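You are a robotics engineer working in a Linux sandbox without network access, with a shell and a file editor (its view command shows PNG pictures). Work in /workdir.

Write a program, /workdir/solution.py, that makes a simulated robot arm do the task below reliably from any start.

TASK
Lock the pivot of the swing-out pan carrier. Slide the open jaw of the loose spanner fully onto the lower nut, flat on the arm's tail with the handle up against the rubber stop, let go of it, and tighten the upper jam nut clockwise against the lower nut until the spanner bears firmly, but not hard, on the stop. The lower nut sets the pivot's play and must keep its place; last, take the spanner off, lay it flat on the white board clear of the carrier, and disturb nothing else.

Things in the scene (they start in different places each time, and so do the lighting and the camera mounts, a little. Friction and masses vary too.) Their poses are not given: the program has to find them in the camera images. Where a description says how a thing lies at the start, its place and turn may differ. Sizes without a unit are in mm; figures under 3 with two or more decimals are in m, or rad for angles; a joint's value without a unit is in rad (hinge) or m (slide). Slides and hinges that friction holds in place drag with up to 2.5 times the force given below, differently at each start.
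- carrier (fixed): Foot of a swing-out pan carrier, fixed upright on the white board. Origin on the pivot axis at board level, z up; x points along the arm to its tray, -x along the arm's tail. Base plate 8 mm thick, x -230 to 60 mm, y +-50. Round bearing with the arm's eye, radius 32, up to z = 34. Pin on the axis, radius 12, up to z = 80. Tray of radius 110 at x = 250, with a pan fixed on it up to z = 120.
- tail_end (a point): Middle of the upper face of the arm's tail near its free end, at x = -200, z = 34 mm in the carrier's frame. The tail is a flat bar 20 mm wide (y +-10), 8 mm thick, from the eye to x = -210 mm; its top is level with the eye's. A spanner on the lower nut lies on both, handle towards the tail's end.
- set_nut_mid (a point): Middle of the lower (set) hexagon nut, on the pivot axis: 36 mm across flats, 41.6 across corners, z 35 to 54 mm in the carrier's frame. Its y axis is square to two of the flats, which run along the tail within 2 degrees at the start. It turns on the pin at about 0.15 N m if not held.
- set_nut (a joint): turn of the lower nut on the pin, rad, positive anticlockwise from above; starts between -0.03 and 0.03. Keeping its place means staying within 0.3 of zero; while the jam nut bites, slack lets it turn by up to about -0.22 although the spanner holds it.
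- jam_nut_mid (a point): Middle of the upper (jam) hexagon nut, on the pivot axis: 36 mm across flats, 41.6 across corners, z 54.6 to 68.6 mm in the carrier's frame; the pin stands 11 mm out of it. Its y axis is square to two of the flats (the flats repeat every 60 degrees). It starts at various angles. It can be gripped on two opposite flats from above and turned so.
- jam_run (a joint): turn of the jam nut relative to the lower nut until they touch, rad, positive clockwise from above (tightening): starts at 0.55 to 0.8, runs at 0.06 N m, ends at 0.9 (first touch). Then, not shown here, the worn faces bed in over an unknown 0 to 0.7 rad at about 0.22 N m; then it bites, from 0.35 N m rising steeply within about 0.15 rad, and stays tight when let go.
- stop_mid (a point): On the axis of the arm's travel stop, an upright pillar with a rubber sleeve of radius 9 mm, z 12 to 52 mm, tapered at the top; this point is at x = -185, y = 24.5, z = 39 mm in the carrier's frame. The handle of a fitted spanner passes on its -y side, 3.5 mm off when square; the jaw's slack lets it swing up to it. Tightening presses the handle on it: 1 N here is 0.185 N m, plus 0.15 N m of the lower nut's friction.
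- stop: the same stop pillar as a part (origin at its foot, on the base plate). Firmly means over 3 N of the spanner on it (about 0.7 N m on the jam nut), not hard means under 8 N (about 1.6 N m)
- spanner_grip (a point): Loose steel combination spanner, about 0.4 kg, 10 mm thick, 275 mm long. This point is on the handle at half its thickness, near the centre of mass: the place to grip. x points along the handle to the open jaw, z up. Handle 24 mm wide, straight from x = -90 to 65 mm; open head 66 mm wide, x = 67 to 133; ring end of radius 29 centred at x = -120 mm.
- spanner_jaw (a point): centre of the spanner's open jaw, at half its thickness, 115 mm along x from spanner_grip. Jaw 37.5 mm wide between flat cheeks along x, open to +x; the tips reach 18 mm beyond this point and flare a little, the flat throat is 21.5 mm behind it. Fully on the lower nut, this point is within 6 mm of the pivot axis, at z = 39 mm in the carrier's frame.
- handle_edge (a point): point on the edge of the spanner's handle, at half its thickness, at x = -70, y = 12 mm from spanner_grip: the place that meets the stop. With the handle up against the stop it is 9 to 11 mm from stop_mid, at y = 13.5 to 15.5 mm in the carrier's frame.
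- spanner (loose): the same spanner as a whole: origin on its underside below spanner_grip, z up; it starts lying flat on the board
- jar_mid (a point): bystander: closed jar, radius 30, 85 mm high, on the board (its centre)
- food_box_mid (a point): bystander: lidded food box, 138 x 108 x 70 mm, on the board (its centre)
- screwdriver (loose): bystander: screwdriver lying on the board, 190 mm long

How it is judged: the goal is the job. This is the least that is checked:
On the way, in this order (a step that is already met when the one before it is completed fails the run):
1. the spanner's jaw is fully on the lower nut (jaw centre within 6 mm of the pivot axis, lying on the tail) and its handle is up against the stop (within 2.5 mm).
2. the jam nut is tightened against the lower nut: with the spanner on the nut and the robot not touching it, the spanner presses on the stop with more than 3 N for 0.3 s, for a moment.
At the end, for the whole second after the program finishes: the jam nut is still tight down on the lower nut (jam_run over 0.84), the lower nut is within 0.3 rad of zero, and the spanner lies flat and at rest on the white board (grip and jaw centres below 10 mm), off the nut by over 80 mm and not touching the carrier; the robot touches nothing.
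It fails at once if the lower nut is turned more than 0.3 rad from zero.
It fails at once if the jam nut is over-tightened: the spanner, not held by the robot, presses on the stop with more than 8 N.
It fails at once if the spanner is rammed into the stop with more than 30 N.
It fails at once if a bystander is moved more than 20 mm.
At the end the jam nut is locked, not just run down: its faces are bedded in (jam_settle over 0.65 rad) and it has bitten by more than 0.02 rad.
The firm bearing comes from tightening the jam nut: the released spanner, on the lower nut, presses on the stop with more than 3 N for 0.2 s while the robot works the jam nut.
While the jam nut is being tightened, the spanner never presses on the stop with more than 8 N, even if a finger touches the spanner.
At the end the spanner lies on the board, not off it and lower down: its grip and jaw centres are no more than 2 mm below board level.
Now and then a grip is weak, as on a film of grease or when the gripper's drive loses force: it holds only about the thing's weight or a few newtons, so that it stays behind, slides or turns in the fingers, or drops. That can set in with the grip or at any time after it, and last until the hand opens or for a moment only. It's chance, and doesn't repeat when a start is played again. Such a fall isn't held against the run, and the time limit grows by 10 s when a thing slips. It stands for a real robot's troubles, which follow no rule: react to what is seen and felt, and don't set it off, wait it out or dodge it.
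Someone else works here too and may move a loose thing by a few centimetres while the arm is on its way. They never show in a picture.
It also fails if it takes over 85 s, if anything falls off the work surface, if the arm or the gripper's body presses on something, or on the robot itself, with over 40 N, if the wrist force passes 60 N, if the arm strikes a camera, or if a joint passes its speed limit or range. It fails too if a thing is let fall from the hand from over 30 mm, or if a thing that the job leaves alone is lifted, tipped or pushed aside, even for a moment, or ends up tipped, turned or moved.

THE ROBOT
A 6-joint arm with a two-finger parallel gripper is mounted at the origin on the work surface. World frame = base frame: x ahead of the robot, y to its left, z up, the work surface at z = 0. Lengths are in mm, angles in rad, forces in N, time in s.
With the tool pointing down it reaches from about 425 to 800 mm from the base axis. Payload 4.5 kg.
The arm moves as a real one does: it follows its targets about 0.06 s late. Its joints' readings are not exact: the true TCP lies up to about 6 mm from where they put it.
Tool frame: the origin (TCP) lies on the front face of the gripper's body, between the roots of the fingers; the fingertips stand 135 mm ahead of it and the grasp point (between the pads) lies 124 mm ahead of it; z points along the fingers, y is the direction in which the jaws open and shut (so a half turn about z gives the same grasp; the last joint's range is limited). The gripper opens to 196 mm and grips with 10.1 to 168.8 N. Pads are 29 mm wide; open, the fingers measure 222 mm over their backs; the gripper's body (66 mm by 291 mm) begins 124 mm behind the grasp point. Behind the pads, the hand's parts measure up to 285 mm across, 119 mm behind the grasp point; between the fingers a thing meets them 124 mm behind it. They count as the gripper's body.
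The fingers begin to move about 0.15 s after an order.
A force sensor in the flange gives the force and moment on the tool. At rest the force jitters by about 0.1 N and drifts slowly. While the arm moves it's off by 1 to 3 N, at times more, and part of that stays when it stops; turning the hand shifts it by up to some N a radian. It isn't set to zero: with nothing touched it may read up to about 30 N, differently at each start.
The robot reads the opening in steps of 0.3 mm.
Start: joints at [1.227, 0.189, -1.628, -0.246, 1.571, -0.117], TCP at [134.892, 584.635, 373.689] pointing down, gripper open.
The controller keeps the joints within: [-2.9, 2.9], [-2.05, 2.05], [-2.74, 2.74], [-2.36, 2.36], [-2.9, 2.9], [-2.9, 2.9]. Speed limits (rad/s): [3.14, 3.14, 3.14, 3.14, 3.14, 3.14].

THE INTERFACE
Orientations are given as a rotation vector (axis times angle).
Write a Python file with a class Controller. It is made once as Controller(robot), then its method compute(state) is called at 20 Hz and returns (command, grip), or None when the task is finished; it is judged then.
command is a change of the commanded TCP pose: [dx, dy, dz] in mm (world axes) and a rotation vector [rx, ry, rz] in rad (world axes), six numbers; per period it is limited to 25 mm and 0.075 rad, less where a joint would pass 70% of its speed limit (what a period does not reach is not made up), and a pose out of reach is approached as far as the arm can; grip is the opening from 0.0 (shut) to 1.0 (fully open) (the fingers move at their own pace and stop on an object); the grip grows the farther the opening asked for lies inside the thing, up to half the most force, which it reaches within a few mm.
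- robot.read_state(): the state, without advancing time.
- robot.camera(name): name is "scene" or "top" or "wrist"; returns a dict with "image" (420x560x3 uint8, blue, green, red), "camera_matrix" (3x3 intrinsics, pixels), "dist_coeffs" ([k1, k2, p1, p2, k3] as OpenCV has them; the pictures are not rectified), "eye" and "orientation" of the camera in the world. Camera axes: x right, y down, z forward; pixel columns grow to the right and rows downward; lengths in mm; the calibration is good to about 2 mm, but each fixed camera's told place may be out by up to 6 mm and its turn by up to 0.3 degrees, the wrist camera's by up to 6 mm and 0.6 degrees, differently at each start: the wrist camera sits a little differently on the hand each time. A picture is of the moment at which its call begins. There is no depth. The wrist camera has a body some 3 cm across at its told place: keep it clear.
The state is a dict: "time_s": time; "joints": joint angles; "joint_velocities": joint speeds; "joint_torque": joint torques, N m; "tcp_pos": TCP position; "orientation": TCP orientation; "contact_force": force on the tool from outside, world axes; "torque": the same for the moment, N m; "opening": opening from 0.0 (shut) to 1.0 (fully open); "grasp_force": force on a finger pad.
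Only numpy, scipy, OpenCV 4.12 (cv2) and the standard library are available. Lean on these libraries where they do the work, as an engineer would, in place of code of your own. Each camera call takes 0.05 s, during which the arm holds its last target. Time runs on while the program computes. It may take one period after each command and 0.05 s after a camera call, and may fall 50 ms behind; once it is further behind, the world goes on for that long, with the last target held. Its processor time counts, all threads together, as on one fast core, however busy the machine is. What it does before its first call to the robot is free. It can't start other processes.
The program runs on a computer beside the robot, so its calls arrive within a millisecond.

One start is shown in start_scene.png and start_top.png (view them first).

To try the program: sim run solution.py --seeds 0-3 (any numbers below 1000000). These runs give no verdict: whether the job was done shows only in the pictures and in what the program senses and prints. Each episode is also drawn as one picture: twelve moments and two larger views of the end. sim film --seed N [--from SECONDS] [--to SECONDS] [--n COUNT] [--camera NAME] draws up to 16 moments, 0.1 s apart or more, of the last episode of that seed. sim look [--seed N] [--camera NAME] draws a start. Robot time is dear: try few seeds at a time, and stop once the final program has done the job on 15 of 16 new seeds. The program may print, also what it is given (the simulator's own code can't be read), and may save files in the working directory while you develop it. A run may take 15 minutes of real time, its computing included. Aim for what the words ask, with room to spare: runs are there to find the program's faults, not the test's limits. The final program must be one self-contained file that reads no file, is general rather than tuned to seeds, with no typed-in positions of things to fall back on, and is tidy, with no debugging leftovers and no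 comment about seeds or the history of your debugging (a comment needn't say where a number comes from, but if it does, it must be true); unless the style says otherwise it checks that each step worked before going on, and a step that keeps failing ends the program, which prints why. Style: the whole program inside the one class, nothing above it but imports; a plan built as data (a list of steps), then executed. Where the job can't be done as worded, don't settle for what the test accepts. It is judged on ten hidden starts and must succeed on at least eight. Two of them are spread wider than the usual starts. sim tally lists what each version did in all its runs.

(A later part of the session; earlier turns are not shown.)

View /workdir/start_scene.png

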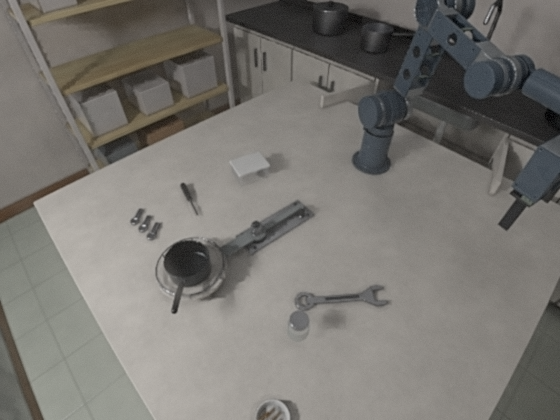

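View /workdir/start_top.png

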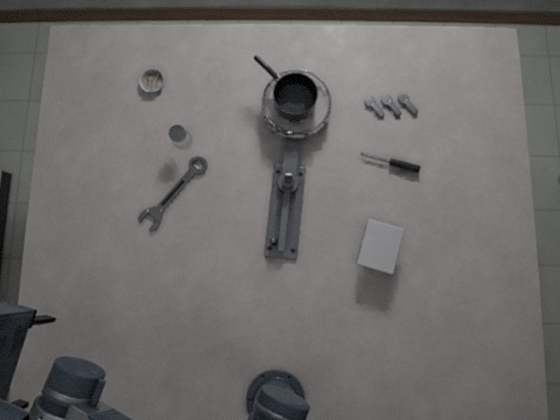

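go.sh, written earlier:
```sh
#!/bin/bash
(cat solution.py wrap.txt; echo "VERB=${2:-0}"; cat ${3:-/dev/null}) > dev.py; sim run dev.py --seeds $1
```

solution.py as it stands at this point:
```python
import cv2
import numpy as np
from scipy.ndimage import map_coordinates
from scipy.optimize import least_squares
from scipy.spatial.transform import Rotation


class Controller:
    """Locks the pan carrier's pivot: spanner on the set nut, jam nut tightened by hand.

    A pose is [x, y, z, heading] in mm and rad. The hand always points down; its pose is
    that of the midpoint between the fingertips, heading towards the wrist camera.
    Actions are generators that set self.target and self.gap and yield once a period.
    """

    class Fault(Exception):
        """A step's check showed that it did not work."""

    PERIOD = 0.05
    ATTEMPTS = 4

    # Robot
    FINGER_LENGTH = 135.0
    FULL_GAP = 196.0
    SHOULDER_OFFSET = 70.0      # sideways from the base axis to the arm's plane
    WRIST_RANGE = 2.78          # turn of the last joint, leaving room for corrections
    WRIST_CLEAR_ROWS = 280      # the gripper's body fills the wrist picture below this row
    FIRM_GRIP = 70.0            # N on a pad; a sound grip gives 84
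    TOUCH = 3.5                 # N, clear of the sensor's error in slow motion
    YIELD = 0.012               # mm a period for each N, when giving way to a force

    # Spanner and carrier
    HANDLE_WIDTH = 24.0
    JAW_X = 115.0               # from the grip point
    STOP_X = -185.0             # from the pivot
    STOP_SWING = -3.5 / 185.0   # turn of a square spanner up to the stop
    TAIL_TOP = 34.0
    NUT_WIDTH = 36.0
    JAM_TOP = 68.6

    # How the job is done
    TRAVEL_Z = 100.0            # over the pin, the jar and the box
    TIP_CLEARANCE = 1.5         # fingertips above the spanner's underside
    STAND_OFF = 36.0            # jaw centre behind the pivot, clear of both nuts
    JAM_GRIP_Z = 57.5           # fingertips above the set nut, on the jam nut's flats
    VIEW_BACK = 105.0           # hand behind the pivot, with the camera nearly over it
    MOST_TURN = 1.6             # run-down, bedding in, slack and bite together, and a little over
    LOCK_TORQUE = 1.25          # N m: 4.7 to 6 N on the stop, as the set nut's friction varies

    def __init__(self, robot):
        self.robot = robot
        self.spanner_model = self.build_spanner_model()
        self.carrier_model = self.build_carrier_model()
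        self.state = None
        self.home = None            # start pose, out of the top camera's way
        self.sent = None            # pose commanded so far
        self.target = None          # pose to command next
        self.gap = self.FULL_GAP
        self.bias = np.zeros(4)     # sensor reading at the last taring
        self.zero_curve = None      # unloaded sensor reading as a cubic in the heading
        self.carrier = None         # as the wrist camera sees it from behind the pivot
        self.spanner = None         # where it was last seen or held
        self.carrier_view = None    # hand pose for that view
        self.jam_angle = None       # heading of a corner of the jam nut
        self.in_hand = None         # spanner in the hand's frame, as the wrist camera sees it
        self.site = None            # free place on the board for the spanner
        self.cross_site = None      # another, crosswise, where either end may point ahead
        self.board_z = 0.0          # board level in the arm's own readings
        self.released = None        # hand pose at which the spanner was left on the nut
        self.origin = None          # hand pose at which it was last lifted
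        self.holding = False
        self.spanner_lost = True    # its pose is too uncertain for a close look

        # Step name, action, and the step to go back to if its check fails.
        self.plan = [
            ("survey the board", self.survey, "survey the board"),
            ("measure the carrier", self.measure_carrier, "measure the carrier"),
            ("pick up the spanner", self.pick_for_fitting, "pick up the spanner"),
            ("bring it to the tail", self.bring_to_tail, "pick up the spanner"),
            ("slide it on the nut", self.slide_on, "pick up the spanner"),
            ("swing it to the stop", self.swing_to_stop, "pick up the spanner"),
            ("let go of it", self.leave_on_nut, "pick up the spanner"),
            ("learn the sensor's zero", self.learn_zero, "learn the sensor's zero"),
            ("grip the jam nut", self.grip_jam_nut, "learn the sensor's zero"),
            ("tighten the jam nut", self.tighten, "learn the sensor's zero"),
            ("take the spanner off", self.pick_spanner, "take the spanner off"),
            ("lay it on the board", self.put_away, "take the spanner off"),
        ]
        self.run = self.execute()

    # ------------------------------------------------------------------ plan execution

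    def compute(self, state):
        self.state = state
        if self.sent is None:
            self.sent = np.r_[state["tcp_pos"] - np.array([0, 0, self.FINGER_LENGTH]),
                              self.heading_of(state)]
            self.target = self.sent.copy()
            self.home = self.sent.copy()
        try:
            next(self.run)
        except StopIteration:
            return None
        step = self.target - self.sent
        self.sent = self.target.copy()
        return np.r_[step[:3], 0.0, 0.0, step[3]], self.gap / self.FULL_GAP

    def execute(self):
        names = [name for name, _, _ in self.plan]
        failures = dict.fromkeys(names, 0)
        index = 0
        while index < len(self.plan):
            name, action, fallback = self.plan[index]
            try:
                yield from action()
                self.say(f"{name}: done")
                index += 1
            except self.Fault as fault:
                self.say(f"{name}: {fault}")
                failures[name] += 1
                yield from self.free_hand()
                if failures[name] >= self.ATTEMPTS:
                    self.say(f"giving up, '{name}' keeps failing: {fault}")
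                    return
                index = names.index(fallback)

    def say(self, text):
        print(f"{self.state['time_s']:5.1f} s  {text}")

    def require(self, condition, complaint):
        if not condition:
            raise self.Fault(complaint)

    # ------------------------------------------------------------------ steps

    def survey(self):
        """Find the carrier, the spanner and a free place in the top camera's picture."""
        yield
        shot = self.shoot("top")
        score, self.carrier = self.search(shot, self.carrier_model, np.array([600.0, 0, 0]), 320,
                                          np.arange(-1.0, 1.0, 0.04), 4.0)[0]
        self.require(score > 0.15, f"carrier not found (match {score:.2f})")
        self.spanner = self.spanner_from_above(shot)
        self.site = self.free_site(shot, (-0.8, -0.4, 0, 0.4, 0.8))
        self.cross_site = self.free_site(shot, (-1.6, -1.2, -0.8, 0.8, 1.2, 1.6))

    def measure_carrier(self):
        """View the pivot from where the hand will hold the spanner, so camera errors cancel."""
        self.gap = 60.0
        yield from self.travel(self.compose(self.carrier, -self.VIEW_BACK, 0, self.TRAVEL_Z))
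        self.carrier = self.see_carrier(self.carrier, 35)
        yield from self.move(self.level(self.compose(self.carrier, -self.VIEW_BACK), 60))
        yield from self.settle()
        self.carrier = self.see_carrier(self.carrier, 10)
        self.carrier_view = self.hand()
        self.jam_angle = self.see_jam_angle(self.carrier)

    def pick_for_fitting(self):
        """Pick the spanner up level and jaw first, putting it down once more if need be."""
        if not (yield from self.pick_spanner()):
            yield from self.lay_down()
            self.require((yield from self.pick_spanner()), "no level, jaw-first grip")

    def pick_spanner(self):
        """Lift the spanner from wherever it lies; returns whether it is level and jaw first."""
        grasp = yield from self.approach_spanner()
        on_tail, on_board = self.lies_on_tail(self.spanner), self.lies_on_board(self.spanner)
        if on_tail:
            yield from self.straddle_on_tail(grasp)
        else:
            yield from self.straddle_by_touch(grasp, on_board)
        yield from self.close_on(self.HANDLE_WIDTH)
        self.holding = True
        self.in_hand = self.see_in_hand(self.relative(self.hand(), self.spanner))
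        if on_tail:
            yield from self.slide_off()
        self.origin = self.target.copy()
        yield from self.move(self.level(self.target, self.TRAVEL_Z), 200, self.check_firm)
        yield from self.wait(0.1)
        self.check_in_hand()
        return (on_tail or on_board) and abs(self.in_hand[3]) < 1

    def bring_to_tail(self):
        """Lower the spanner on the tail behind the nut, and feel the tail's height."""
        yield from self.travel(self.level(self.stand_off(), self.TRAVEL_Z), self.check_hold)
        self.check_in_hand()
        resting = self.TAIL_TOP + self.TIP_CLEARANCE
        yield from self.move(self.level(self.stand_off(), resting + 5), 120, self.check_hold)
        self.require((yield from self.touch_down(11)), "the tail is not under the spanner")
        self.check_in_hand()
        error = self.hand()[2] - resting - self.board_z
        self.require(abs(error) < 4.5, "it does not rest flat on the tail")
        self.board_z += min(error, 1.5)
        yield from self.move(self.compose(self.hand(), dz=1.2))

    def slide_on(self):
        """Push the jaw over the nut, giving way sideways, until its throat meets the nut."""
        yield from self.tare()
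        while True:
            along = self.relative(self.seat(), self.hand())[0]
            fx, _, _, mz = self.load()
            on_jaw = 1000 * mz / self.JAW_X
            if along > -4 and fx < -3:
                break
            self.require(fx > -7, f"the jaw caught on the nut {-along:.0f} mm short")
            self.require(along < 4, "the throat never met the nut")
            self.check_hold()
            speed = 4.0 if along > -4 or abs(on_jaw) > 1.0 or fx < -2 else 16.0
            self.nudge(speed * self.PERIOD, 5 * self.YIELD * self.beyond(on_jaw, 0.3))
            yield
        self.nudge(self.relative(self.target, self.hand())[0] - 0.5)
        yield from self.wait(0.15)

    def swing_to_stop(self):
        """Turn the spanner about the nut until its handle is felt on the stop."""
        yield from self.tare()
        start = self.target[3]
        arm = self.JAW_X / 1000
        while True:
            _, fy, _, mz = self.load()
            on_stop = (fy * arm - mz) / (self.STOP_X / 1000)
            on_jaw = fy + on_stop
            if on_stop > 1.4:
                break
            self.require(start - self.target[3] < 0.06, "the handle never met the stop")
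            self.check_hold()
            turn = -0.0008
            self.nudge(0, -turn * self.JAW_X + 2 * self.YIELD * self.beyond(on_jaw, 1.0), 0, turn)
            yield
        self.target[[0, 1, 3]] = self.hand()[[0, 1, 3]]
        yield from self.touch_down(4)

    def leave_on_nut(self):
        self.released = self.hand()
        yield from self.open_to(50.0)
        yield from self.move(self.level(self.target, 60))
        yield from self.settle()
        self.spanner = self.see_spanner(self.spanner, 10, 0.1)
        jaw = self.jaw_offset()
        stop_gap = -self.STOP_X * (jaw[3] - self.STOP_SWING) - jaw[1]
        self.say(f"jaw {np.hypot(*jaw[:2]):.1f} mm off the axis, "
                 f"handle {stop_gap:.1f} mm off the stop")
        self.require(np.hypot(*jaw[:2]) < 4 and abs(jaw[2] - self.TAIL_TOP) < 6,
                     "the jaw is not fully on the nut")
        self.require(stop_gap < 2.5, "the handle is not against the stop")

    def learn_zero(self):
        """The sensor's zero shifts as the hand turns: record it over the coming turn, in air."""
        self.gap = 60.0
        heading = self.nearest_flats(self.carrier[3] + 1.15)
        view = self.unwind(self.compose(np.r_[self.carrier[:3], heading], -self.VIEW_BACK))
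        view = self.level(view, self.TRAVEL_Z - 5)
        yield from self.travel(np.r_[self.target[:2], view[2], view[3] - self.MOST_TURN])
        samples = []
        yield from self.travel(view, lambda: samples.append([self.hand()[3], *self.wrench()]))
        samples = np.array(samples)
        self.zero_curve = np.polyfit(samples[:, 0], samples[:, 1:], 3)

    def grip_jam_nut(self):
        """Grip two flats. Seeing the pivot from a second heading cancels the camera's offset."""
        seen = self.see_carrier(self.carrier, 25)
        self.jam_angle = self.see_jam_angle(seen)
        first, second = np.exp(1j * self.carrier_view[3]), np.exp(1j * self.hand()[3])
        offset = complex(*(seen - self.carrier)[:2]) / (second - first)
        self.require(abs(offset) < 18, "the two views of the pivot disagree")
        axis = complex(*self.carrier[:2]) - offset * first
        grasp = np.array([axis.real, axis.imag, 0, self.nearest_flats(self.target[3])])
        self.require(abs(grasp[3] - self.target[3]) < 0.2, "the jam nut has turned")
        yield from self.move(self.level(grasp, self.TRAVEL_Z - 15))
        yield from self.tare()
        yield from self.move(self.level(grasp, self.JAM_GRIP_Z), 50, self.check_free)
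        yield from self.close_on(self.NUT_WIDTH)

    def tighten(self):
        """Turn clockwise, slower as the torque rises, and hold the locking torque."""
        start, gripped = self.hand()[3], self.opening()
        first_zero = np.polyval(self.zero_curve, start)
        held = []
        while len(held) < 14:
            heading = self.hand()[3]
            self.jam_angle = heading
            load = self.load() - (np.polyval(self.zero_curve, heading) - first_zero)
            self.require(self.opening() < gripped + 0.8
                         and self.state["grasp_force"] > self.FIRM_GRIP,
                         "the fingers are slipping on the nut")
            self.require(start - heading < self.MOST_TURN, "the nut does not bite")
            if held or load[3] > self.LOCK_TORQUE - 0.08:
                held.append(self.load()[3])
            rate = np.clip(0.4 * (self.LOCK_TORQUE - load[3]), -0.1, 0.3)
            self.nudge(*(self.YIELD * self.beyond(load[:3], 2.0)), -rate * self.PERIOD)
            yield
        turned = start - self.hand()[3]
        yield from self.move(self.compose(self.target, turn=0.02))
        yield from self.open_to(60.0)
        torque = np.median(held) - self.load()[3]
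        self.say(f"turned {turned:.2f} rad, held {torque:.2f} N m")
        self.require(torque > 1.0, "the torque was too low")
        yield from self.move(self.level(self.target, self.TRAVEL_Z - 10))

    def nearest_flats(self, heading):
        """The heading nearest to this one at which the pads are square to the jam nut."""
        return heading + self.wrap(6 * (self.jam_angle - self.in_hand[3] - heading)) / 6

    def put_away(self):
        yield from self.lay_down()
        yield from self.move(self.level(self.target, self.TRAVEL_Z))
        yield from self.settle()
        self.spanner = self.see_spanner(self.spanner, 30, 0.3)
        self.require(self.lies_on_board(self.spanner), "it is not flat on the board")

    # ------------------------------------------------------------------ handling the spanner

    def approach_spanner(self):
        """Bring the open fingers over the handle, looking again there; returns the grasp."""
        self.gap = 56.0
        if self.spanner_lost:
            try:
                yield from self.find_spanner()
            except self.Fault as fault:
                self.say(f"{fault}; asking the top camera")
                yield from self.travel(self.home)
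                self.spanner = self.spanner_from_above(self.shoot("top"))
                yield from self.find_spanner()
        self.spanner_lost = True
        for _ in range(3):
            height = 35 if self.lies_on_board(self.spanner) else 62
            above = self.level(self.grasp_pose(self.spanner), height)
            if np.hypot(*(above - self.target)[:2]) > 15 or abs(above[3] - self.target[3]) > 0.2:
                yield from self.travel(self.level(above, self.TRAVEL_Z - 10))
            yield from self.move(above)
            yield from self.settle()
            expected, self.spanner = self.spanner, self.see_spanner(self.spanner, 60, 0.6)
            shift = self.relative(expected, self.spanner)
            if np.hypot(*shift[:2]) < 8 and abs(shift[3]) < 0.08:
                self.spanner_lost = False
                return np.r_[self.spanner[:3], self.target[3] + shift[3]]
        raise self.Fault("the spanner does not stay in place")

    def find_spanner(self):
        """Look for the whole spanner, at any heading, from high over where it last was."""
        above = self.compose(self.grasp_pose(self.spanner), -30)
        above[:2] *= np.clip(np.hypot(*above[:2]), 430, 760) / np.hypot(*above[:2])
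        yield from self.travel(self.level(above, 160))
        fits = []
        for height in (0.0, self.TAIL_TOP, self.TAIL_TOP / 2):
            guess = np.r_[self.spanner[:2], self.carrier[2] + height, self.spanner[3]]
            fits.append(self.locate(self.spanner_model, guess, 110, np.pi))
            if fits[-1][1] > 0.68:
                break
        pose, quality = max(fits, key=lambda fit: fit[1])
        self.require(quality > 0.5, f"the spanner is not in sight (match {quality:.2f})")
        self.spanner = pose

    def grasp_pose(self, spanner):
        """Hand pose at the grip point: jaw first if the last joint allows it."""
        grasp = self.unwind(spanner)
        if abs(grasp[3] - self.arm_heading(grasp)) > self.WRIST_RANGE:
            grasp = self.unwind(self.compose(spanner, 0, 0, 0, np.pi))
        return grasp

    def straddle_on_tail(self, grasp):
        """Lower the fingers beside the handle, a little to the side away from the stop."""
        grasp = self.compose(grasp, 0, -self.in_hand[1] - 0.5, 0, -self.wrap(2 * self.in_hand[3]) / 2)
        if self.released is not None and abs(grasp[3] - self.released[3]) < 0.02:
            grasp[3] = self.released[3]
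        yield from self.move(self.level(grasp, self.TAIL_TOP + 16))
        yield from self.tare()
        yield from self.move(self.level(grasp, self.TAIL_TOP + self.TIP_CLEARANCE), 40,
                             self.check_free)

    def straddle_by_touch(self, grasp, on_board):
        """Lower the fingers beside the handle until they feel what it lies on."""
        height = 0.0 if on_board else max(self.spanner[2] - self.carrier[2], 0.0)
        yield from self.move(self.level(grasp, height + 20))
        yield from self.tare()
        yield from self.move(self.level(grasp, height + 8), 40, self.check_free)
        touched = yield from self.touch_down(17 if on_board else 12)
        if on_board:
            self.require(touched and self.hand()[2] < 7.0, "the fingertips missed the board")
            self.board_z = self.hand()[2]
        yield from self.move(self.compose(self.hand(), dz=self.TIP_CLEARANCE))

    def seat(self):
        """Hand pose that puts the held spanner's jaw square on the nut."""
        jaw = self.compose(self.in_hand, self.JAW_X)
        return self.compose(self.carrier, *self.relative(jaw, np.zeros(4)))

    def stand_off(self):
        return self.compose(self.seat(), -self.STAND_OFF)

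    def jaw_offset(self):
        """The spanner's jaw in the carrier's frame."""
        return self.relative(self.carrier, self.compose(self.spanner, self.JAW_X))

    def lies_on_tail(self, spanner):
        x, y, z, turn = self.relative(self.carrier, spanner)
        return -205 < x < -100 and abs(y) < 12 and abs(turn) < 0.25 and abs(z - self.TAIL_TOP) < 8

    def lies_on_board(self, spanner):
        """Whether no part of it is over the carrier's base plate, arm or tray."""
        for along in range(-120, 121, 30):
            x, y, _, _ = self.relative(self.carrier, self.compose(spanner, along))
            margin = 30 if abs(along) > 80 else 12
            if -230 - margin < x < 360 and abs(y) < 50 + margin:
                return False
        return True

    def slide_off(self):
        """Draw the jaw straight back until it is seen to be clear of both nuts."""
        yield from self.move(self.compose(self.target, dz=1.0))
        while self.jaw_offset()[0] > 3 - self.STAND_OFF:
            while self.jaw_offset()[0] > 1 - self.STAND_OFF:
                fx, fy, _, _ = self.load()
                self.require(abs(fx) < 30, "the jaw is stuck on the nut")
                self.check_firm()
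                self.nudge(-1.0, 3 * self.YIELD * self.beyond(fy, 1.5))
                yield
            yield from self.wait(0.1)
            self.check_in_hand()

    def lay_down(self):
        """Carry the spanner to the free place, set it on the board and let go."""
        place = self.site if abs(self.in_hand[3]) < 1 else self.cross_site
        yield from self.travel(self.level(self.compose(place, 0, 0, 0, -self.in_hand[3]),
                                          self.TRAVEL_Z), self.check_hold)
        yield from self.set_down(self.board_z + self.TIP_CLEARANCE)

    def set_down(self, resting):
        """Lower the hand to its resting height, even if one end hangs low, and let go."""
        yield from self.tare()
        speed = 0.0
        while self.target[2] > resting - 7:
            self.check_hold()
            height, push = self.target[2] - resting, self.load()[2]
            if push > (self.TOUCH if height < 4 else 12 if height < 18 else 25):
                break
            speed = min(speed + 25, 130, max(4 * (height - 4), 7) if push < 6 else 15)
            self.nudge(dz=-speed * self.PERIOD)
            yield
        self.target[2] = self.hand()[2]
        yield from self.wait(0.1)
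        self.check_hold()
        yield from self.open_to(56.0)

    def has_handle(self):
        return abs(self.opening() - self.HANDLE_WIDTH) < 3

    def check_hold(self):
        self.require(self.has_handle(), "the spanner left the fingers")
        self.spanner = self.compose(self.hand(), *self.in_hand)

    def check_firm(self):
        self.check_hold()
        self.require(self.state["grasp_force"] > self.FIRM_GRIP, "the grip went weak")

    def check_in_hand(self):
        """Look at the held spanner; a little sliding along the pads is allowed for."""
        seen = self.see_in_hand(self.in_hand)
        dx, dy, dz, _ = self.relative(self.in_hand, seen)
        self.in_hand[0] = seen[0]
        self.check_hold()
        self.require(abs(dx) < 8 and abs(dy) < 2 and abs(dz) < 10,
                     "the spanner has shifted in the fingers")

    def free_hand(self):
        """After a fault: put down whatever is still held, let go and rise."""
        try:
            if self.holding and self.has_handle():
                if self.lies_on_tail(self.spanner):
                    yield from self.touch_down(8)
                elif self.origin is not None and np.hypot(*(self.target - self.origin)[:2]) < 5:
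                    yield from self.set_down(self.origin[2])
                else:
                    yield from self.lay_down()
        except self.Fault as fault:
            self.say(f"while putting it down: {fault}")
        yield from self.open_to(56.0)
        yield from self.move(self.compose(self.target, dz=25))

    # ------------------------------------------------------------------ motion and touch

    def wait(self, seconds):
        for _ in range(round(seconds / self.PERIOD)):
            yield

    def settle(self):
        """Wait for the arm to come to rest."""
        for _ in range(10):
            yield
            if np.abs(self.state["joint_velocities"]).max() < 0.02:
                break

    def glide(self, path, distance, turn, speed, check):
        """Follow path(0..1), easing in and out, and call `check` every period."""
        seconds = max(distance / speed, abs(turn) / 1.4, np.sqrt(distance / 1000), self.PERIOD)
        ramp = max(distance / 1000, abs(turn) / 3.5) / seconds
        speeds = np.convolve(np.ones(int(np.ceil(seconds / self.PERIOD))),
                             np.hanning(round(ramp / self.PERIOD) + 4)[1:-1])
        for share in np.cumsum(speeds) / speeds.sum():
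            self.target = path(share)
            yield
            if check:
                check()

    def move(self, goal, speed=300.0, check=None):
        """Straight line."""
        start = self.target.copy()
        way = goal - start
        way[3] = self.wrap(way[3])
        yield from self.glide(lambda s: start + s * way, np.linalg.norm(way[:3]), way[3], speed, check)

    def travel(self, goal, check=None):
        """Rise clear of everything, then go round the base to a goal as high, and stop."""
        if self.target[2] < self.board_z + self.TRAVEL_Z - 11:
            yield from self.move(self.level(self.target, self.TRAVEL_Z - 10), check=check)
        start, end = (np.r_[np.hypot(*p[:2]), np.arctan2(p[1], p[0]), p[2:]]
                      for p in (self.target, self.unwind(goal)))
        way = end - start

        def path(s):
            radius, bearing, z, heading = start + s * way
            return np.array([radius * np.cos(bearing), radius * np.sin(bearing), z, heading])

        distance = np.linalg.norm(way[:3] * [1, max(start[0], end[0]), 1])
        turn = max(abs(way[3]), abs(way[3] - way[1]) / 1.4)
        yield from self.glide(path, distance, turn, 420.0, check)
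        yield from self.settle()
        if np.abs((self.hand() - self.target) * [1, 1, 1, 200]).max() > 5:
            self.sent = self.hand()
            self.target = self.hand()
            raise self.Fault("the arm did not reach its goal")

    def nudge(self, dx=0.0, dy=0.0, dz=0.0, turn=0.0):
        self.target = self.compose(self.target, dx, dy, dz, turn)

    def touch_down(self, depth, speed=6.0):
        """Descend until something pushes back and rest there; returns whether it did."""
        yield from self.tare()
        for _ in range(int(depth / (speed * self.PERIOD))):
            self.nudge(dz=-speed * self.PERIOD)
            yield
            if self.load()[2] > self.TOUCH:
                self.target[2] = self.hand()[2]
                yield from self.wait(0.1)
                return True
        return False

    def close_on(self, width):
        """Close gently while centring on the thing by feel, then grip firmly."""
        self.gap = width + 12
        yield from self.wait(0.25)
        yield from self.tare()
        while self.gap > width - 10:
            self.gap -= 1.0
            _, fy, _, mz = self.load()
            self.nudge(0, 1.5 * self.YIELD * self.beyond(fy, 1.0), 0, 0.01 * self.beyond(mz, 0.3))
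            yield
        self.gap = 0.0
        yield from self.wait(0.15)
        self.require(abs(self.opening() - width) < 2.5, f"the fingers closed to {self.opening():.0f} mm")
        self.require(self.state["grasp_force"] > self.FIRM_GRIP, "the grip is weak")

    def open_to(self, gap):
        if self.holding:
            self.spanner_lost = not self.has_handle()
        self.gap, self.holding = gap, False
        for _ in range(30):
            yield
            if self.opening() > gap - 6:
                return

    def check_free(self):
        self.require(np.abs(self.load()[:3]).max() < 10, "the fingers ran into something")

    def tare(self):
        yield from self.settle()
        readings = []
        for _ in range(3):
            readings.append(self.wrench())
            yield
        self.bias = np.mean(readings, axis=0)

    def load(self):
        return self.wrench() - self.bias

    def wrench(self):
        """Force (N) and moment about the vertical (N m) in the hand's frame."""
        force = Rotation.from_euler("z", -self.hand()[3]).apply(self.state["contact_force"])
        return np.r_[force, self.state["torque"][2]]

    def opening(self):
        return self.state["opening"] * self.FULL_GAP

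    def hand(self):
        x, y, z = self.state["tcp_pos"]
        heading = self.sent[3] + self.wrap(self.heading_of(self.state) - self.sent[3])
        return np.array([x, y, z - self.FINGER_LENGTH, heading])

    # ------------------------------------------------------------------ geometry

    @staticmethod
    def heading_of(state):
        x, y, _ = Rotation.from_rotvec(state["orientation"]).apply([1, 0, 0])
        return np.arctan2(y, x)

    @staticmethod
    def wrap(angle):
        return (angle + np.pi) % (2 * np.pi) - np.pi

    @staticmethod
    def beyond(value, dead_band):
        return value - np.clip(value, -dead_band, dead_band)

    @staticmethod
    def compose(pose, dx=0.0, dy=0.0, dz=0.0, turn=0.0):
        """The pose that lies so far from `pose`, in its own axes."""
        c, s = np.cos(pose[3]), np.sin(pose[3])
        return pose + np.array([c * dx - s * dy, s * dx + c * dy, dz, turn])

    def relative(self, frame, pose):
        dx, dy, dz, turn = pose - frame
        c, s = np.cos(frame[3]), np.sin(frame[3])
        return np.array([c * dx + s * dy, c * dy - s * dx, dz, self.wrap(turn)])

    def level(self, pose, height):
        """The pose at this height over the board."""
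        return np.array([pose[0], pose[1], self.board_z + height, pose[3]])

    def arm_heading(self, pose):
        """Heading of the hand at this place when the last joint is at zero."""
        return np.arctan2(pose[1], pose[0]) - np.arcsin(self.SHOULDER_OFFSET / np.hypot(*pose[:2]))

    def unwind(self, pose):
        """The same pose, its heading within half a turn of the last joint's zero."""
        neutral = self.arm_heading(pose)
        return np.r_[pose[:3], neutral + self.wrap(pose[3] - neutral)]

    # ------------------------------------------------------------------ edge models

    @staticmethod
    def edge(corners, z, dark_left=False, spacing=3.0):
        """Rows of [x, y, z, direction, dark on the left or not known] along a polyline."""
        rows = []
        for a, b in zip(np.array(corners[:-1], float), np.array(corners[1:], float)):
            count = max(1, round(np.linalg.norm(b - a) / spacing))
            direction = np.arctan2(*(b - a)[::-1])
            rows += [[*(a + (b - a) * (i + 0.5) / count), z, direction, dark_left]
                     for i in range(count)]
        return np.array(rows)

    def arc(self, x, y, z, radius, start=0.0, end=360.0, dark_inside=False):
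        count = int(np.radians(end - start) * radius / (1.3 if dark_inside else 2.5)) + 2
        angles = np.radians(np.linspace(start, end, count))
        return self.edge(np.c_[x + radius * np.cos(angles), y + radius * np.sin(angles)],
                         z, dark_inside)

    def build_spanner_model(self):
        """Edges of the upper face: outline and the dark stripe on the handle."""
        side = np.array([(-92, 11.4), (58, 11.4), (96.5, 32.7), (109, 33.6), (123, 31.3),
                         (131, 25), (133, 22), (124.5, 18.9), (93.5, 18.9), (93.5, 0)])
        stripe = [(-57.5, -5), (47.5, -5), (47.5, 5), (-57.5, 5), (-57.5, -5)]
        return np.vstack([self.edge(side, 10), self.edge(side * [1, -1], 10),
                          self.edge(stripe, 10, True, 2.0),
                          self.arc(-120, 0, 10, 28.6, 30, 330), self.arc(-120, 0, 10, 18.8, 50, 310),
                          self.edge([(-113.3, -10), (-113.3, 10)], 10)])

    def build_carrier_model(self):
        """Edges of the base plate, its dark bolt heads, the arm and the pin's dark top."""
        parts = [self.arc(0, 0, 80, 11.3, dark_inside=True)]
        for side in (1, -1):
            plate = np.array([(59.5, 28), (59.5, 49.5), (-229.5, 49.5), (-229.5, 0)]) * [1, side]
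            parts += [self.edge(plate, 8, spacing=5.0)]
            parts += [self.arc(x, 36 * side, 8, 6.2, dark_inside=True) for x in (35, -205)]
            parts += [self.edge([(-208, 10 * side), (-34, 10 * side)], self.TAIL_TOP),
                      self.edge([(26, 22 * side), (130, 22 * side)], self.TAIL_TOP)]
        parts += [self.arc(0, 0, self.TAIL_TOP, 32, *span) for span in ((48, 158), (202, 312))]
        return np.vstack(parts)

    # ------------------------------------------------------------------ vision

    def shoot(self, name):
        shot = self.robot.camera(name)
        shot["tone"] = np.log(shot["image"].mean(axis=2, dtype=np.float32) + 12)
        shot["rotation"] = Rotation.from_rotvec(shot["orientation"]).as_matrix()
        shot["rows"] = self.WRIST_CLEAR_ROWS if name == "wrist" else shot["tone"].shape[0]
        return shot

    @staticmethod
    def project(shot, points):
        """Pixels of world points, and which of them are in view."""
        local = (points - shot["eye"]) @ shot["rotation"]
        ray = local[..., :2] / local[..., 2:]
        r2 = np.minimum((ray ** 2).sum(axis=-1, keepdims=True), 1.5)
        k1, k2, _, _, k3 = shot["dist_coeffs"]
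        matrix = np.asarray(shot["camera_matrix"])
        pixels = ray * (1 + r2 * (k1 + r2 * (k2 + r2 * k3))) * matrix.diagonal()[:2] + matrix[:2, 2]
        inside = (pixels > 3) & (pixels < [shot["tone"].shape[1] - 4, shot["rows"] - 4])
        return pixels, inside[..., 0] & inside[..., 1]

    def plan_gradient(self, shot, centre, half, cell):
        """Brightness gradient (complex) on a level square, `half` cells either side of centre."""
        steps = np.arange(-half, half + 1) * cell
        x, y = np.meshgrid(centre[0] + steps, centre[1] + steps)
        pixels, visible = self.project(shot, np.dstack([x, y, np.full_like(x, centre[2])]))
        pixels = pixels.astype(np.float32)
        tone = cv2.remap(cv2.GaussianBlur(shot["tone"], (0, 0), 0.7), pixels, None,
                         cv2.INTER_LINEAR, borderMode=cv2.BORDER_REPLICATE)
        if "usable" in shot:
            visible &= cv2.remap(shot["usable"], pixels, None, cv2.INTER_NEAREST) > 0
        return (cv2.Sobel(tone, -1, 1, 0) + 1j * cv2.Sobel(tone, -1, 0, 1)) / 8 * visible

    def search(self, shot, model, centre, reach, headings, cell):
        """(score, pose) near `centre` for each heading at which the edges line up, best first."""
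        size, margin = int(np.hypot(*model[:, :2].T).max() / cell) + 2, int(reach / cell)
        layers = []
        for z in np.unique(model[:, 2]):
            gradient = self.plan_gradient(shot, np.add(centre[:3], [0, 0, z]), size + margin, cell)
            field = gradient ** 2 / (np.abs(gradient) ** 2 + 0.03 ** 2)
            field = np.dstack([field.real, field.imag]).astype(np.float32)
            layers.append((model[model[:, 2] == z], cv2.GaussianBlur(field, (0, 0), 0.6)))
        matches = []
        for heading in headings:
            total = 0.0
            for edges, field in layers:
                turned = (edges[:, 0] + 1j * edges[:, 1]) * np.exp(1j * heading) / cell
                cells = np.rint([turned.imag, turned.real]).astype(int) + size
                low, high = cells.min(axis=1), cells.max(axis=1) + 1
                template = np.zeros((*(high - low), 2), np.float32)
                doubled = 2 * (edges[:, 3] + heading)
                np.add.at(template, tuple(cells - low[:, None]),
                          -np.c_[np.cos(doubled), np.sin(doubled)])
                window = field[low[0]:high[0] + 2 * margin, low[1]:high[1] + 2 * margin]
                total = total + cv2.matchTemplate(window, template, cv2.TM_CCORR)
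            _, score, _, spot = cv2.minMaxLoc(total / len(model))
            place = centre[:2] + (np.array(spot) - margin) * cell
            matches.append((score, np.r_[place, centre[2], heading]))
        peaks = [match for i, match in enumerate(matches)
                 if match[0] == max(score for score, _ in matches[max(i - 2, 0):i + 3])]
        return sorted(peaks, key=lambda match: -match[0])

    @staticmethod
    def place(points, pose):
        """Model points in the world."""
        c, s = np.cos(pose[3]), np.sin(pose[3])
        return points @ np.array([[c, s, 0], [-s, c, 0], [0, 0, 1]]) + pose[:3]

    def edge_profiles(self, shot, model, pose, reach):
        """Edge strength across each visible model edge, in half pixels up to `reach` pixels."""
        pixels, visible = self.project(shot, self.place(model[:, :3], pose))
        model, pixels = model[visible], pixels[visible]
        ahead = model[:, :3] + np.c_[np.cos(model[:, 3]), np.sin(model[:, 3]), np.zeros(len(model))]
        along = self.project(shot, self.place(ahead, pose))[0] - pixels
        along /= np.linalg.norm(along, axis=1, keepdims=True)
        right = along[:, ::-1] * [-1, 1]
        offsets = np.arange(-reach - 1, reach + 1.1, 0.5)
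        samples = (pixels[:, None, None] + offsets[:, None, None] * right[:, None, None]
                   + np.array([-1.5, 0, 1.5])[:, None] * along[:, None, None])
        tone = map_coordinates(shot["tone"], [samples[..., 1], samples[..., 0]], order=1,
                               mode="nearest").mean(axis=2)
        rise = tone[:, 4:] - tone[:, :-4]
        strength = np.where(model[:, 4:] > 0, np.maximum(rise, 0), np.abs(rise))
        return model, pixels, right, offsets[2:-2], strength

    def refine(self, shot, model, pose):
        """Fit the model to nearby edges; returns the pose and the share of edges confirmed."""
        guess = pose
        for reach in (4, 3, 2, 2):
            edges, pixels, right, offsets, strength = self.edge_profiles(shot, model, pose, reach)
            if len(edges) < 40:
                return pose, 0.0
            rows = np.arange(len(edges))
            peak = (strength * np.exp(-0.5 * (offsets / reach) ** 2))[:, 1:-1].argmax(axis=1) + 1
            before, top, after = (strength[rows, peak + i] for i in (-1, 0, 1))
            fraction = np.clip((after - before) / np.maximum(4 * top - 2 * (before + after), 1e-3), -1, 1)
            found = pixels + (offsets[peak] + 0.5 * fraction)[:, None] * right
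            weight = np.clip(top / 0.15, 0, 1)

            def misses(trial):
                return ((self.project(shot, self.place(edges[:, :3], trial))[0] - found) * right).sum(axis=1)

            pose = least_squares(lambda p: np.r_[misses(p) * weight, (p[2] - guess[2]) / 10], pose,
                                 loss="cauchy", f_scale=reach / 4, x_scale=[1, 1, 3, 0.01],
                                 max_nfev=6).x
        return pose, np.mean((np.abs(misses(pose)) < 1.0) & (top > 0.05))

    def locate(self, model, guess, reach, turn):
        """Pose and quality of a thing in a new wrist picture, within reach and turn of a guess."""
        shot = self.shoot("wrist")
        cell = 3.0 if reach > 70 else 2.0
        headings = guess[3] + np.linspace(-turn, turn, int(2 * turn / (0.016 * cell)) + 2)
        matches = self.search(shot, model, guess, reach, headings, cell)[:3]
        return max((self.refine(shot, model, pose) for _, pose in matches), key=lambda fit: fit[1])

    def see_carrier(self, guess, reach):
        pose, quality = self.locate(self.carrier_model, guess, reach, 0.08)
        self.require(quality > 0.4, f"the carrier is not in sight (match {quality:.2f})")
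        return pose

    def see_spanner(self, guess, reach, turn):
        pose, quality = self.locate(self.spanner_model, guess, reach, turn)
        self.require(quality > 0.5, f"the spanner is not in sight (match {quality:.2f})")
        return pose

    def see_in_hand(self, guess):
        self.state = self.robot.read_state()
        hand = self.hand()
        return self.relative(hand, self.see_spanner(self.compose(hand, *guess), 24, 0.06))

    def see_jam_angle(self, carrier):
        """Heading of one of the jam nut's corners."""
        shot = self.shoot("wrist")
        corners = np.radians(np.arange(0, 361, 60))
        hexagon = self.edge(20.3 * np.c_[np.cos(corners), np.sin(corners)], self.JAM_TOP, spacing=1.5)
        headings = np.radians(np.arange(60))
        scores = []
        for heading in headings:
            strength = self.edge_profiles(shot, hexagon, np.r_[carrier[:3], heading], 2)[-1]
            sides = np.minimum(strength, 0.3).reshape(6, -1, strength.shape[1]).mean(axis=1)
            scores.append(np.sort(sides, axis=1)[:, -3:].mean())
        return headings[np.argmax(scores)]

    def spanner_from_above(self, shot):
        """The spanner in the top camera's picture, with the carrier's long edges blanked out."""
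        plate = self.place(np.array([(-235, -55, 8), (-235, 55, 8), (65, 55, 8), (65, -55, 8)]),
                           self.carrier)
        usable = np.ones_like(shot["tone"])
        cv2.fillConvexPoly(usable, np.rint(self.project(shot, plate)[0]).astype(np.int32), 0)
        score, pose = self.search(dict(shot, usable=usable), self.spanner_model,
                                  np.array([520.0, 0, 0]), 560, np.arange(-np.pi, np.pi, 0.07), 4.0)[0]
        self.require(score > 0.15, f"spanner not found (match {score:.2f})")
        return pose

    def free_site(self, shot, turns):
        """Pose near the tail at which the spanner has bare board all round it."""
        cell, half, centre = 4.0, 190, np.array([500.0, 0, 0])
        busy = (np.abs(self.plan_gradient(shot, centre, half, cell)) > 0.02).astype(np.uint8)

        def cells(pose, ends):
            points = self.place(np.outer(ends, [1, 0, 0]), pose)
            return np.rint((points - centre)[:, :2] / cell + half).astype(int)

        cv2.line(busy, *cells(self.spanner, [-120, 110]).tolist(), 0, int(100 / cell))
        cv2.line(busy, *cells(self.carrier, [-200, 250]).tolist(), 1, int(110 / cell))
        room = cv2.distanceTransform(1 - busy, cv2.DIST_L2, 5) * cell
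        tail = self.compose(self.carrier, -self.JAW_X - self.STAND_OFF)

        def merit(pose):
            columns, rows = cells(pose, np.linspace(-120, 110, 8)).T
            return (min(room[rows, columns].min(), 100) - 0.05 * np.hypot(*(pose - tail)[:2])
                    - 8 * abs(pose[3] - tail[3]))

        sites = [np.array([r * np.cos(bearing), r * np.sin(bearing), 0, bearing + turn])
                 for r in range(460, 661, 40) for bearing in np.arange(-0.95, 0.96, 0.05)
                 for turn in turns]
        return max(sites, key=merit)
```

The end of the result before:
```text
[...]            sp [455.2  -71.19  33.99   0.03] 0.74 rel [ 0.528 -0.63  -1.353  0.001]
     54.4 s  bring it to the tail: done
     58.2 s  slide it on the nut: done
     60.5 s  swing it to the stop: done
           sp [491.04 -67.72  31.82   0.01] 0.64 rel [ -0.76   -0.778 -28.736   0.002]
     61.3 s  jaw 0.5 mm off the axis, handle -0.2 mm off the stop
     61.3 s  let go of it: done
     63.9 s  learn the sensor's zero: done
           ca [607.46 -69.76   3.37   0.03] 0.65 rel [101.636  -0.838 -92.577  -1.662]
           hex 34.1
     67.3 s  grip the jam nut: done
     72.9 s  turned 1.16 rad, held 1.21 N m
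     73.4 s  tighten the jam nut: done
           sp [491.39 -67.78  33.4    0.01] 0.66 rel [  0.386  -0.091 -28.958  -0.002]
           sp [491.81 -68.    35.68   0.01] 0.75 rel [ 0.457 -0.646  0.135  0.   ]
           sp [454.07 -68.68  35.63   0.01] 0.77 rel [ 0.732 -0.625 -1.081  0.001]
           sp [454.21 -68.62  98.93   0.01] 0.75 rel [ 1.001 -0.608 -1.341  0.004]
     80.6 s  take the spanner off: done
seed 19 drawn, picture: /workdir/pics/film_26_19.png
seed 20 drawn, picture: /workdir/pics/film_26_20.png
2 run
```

```bash
cd /workdir; python3 - <<'E'
s=open('solution.py').read()
def rep(a,b):
    global s
    assert s.count(a)==1,a
    s=s.replace(a,b)
a=s.index('    def close_on'); b=s.index('    def open_to')
s=s[:a]+'''    def close_on(self, width, gently=True):
        """Grip a thing of this width, centring on it by feel; a weak grip is taken afresh."""
        for _ in range(self.ATTEMPTS):
            if gently:
                self.gap = width + 8
                yield from self.wait(0.15)
                yield from self.tare()
                while self.gap > width - 8:
                    self.gap -= 1.0
                    _, fy, _, mz = self.load()
                    self.nudge(dy=1.5 * self.YIELD * self.beyond(fy, 1.0),
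                               turn=0.01 * self.beyond(mz, 0.3))
                    yield
            self.gap = 0.0
            for _ in range(20):
                yield
                if self.state["grasp_force"] > 10:
                    break
            yield from self.wait(0.15)
            self.require(abs(self.opening() - width) < 2.5,
                         f"the fingers closed to {self.opening():.0f} mm")
            if self.state["grasp_force"] > self.FIRM_GRIP:
                return
            self.say("the grip is weak; gripping again")
            yield from self.open_to(width + 20)
        raise self.Fault("the grip stays weak")

'''+s[b:]
rep("yield from self.close_on(self.HANDLE_WIDTH)","yield from self.close_on(self.HANDLE_WIDTH, gently=not on_board)")
rep("speed = 4.0 if along > -4 or abs(on_jaw) > 1.0 or fx < -2 else 16.0","speed = 5.0 if along > -4 or abs(on_jaw) > 1.0 or fx < -2 else 20.0")
rep("turn = -0.0008","turn = -0.0012")
rep("np.clip(0.4 * (self.LOCK_TORQUE - load[3]), -0.1, 0.3)","np.clip(0.5 * (self.LOCK_TORQUE - load[3]), -0.1, 0.38)")
rep("self.nudge(-1.0, 3 *","self.nudge(-1.4, 3 *")
rep("guess, 110, np.pi)","guess, 160, np.pi)")
a=s.index('    def straddle_on_tail'); b=s.index('    def seat(')
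s=s[:a]+'''    def straddle_on_tail(self, grasp):
        """Lower the fingers beside the handle, a little to the side away from the stop."""
        grasp = self.compose(grasp, dy=-self.in_hand[1] - 0.5, turn=-self.camera_skew())
        if self.released is not None and abs(grasp[3] - self.released[3]) < 0.02:
            grasp[3] = self.released[3]
        yield from self.move(self.level(grasp, self.TAIL_TOP + 14))
        yield from self.tare()
        yield from self.move(self.level(grasp, self.TAIL_TOP + self.TIP_CLEARANCE), 40,
                             self.check_free)

    def straddle_on_board(self, grasp):
        """Lower the fingers beside the handle until they feel the board."""
        yield from self.move(self.level(grasp, 18))
        yield from self.tare()
        yield from self.move(self.level(grasp, 8), 40, self.check_free)
        touched = yield from self.touch_down(17)
        self.require(touched and self.hand()[2] < 7.0, "the fingertips missed the board")
        self.board_z = self.hand()[2]
        yield from self.move(self.compose(self.hand(), dz=self.TIP_CLEARANCE))

    def straddle_on_carrier(self, grasp):
        """Reach for a fallen spanner where the fingers have most room beside its handle."""
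        self.gap = 40.0
        height = max(self.spanner[2] - self.carrier[2], 0.0)
        grasp = min((self.compose(grasp, along) for along in (0, 20, -20, 40, -40)),
                    key=lambda pose: max(self.height_under_fingers(pose), height))
        self.require(self.height_under_fingers(grasp) < height + 10,
                     "the spanner lies where the fingers cannot reach round it")
        yield from self.travel(self.level(grasp, self.TRAVEL_Z - 10))
        start = max(self.height_under_fingers(grasp), height) + 6
        yield from self.move(self.level(grasp, start), 150)
        yield from self.touch_down(start - height + 3)
        yield from self.move(self.compose(self.hand(), dz=self.TIP_CLEARANCE))

    def height_under_fingers(self, hand):
        """Height of the highest part of the carrier below the fingertips."""
        height = 0.0
        for along in (-16, 0, 16):
            for across in (-36, -19, 19, 36):
                x, y, _, _ = self.relative(self.carrier, self.compose(hand, along, across))
                parts = ((80.0, np.hypot(x, y) < 25),
                         (56.0, np.hypot(x - self.STOP_X, y - 24.5) < 14),
                         (self.TAIL_TOP, np.hypot(x, y) < 35 or (x > -213 and abs(y) < 13)
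                          or (x > 0 and abs(y) < 25)),
                         (8.0, -233 < x < 63 and abs(y) < 53))
                height = max([height] + [top for top, below in parts if below])
        return height

    def camera_skew(self):
        """The wrist camera's error in heading: a held handle is truly square to the pads."""
        return self.wrap(2 * self.in_hand[3]) / 2

'''+s[b:]
rep('''        else:
            yield from self.straddle_by_touch(grasp, on_board)
''','''        elif on_board:
            yield from self.straddle_on_board(grasp)
        else:
            yield from self.straddle_on_carrier(grasp)
''')
rep("self.jam_angle - self.in_hand[3] - heading","self.jam_angle - self.camera_skew() - heading")
rep('''        self.in_hand = None         # spanner''','''        self.in_hand = np.zeros(4)  # spanner''')
rep('''        yield from self.travel(self.level(self.compose(place, 0, 0, 0, -self.in_hand[3]),
                                          self.TRAVEL_Z), self.check_hold)
''','''        hand = self.compose(place, *self.relative(self.in_hand, np.zeros(4)))
        yield from self.travel(self.level(hand, self.TRAVEL_Z), self.check_hold)
''')
rep("height = 35 if self.lies_on_board(self.spanner) else 62","height = (35 if self.lies_on_board(self.spanner)\n                      else 62 if self.lies_on_tail(self.spanner) else self.TRAVEL_Z - 10)")
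rep('''        """Rise clear of everything, then go round the base to a goal as high, and stop."""''','''        """Rise clear of the things on the board, then go round the base to a goal over them."""''')
open('solution.py','w').write(s)
E
awk 'length>100{print FILENAME": "FNR": "length}' solution.py; ./go.sh 18-23
```

```text
solution.py: 543: 103
solution.py: 709: 101
solution.py: 819: 106
solution.py: 824: 109
solution.py: 858: 102
solution.py: 874: 103
seed 18: ran (59.66 s, 1.46 s of it while the program computed)
  peaks (forces smoothed over 0.04 s; joint_speed as a share of its limit): {'wrist_N': 19.39, 'joint_speed': 0.48}; upsets: ['spanner was moved 35 mm at 5.5 s']
  printed:
      0.1 s  survey the board: done
      4.1 s  measure the carrier: done
    d/run_1799221153155.pk
     26.7 s  pick up the spanner: done
     30.1 s  bring it to the tail: done
     33.1 s  slide it on the nut: done
     34.9 s  swing it to the stop: done
     35.7 s  jaw 0.9 mm off the axis, handle -0.1 mm off the stop
     35.7 s  let go of it: done
     39.1 s  learn the sensor's zero: done
     42.1 s  grip the jam nut: done
     46.9 s  turned 1.20 rad, held 1.22 N m
     47.4 s  tighten the jam nut: done
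     53.6 s  take the spanner off: done
     58.3 s  lay it on the board: done
seed 19: ran (43.92 s, 1.62 s of it while the program computed)
  peaks (forces smoothed over 0.04 s; joint_speed as a share of its limit): {'wrist_N': 22.32, 'joint_speed': 0.51}
  printed:
      0.1 s  survey the board: done
      4.1 s  measure the carrier: done
    d/run_1799221153337.pk
     12.2 s  pick up the spanner: done
     15.9 s  bring it to the tail: done
     18.8 s  slide it on the nut: done
     20.5 s  swing it to the stop: done
     21.3 s  jaw 0.8 mm off the axis, handle -0.6 mm off the stop
     21.3 s  let go of it: done
     24.1 s  learn the sensor's zero: done
     27.2 s  grip the jam nut: done
     31.1 s  turned 0.84 rad, held 1.20 N m
     31.6 s  tighten the jam nut: done
     37.9 s  take the spanner off: done
     42.5 s  lay it on the board: done
seed 20: ran (59.11 s, 2.16 s of it while the program computed)
  peaks (forces smoothed over 0.04 s; joint_speed as a share of its limit): {'wrist_N': 14.08, 'joint_speed': 0.47}; upsets: ['spanner was moved 26 mm at 2.9 s']
  printed:
      0.1 s  survey the board: done
      5.0 s  measure the carrier: done
    d/run_1799221153697.pk
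     26.4 s  pick up the spanner: done
     29.9 s  bring it to the tail: done
     33.0 s  slide it on the nut: done
     34.8 s  swing it to the stop: done
     35.6 s  jaw 0.7 mm off the axis, handle 0.2 mm off the stop
     35.6 s  let go of it: done
     38.2 s  learn the sensor's zero: done
     41.3 s  grip the jam nut: done
     46.0 s  turned 1.16 rad, held 1.20 N m
     46.5 s  tighten the jam nut: done
     52.8 s  take the spanner off: done
     57.8 s  lay it on the board: done
seed 21: ran (47.75 s, 1.6 s of it while the program computed)
  peaks (forces smoothed over 0.04 s; joint_speed as a share of its limit): {'wrist_N': 17.47, 'joint_speed': 0.48}
  printed:
      0.1 s  survey the board: done
      4.6 s  measure the carrier: done
    d/run_1799221153876.pk
     13.2 s  pick up the spanner: done
     17.4 s  bring it to the tail: done
     20.5 s  slide it on the nut: done
     22.6 s  swing it to the stop: done
     23.4 s  jaw 0.1 mm off the axis, handle -0.4 mm off the stop
     23.4 s  let go of it: done
     26.6 s  learn the sensor's zero: done
     29.7 s  grip the jam nut: done
     34.8 s  turned 1.28 rad, held 1.24 N m
     35.2 s  tighten the jam nut: done
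     41.5 s  take the spanner off: done
     46.3 s  lay it on the board: done
seed 22: ran (44.22 s, 1.52 s of it while the program computed)
  peaks (forces smoothed over 0.04 s; joint_speed as a share of its limit): {'wrist_N': 14.23, 'joint_speed': 0.48}
  printed:
      0.1 s  survey the board: done
      4.4 s  measure the carrier: done
    d/run_1799221223651.pk
     12.3 s  pick up the spanner: done
     15.8 s  bring it to the tail: done
     18.6 s  slide it on the nut: done
     20.6 s  swing it to the stop: done
     21.4 s  jaw 0.6 mm off the axis, handle -0.2 mm off the stop
     21.4 s  let go of it: done
     24.1 s  learn the sensor's zero: done
     27.1 s  grip the jam nut: done
     31.5 s  turned 1.00 rad, held 1.18 N m
     31.9 s  tighten the jam nut: done
     38.2 s  take the spanner off: done
     42.9 s  lay it on the board: done
seed 23: ran (46.51 s, 1.91 s of it while the program computed)
  peaks (forces smoothed over 0.04 s; joint_speed as a share of its limit): {'wrist_N': 14.09, 'joint_speed': 0.51}; upsets: ['spanner was moved 27 mm at 3.9 s']
  printed:
      0.1 s  survey the board: done
      5.0 s  measure the carrier: done
    d/run_1799221226234.pk
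     14.0 s  pick up the spanner: done
     18.5 s  bring it to the tail: done
     21.3 s  slide it on the nut: done
     23.4 s  swing it to the stop: done
     24.2 s  jaw 0.4 mm off the axis, handle -0.7 mm off the stop
     24.2 s  let go of it: done
     27.2 s  learn the sensor's zero: done
     30.3 s  grip the jam nut: done
     33.7 s  turned 0.66 rad, held 1.22 N m
     34.2 s  tighten the jam nut: done
     40.4 s  take the spanner off: done
     45.2 s  lay it on the board: done
seed 18 drawn, picture: /workdir/pics/film_32_18.png
seed 19 drawn, picture: /workdir/pics/film_32_19.png
seed 20 drawn, picture: /workdir/pics/film_32_20.png
seed 21 drawn, picture: /workdir/pics/film_32_21.png
seed 22 drawn, picture: /workdir/pics/film_32_22.png
seed 23 drawn, picture: /workdir/pics/film_32_23.png
6 run
```

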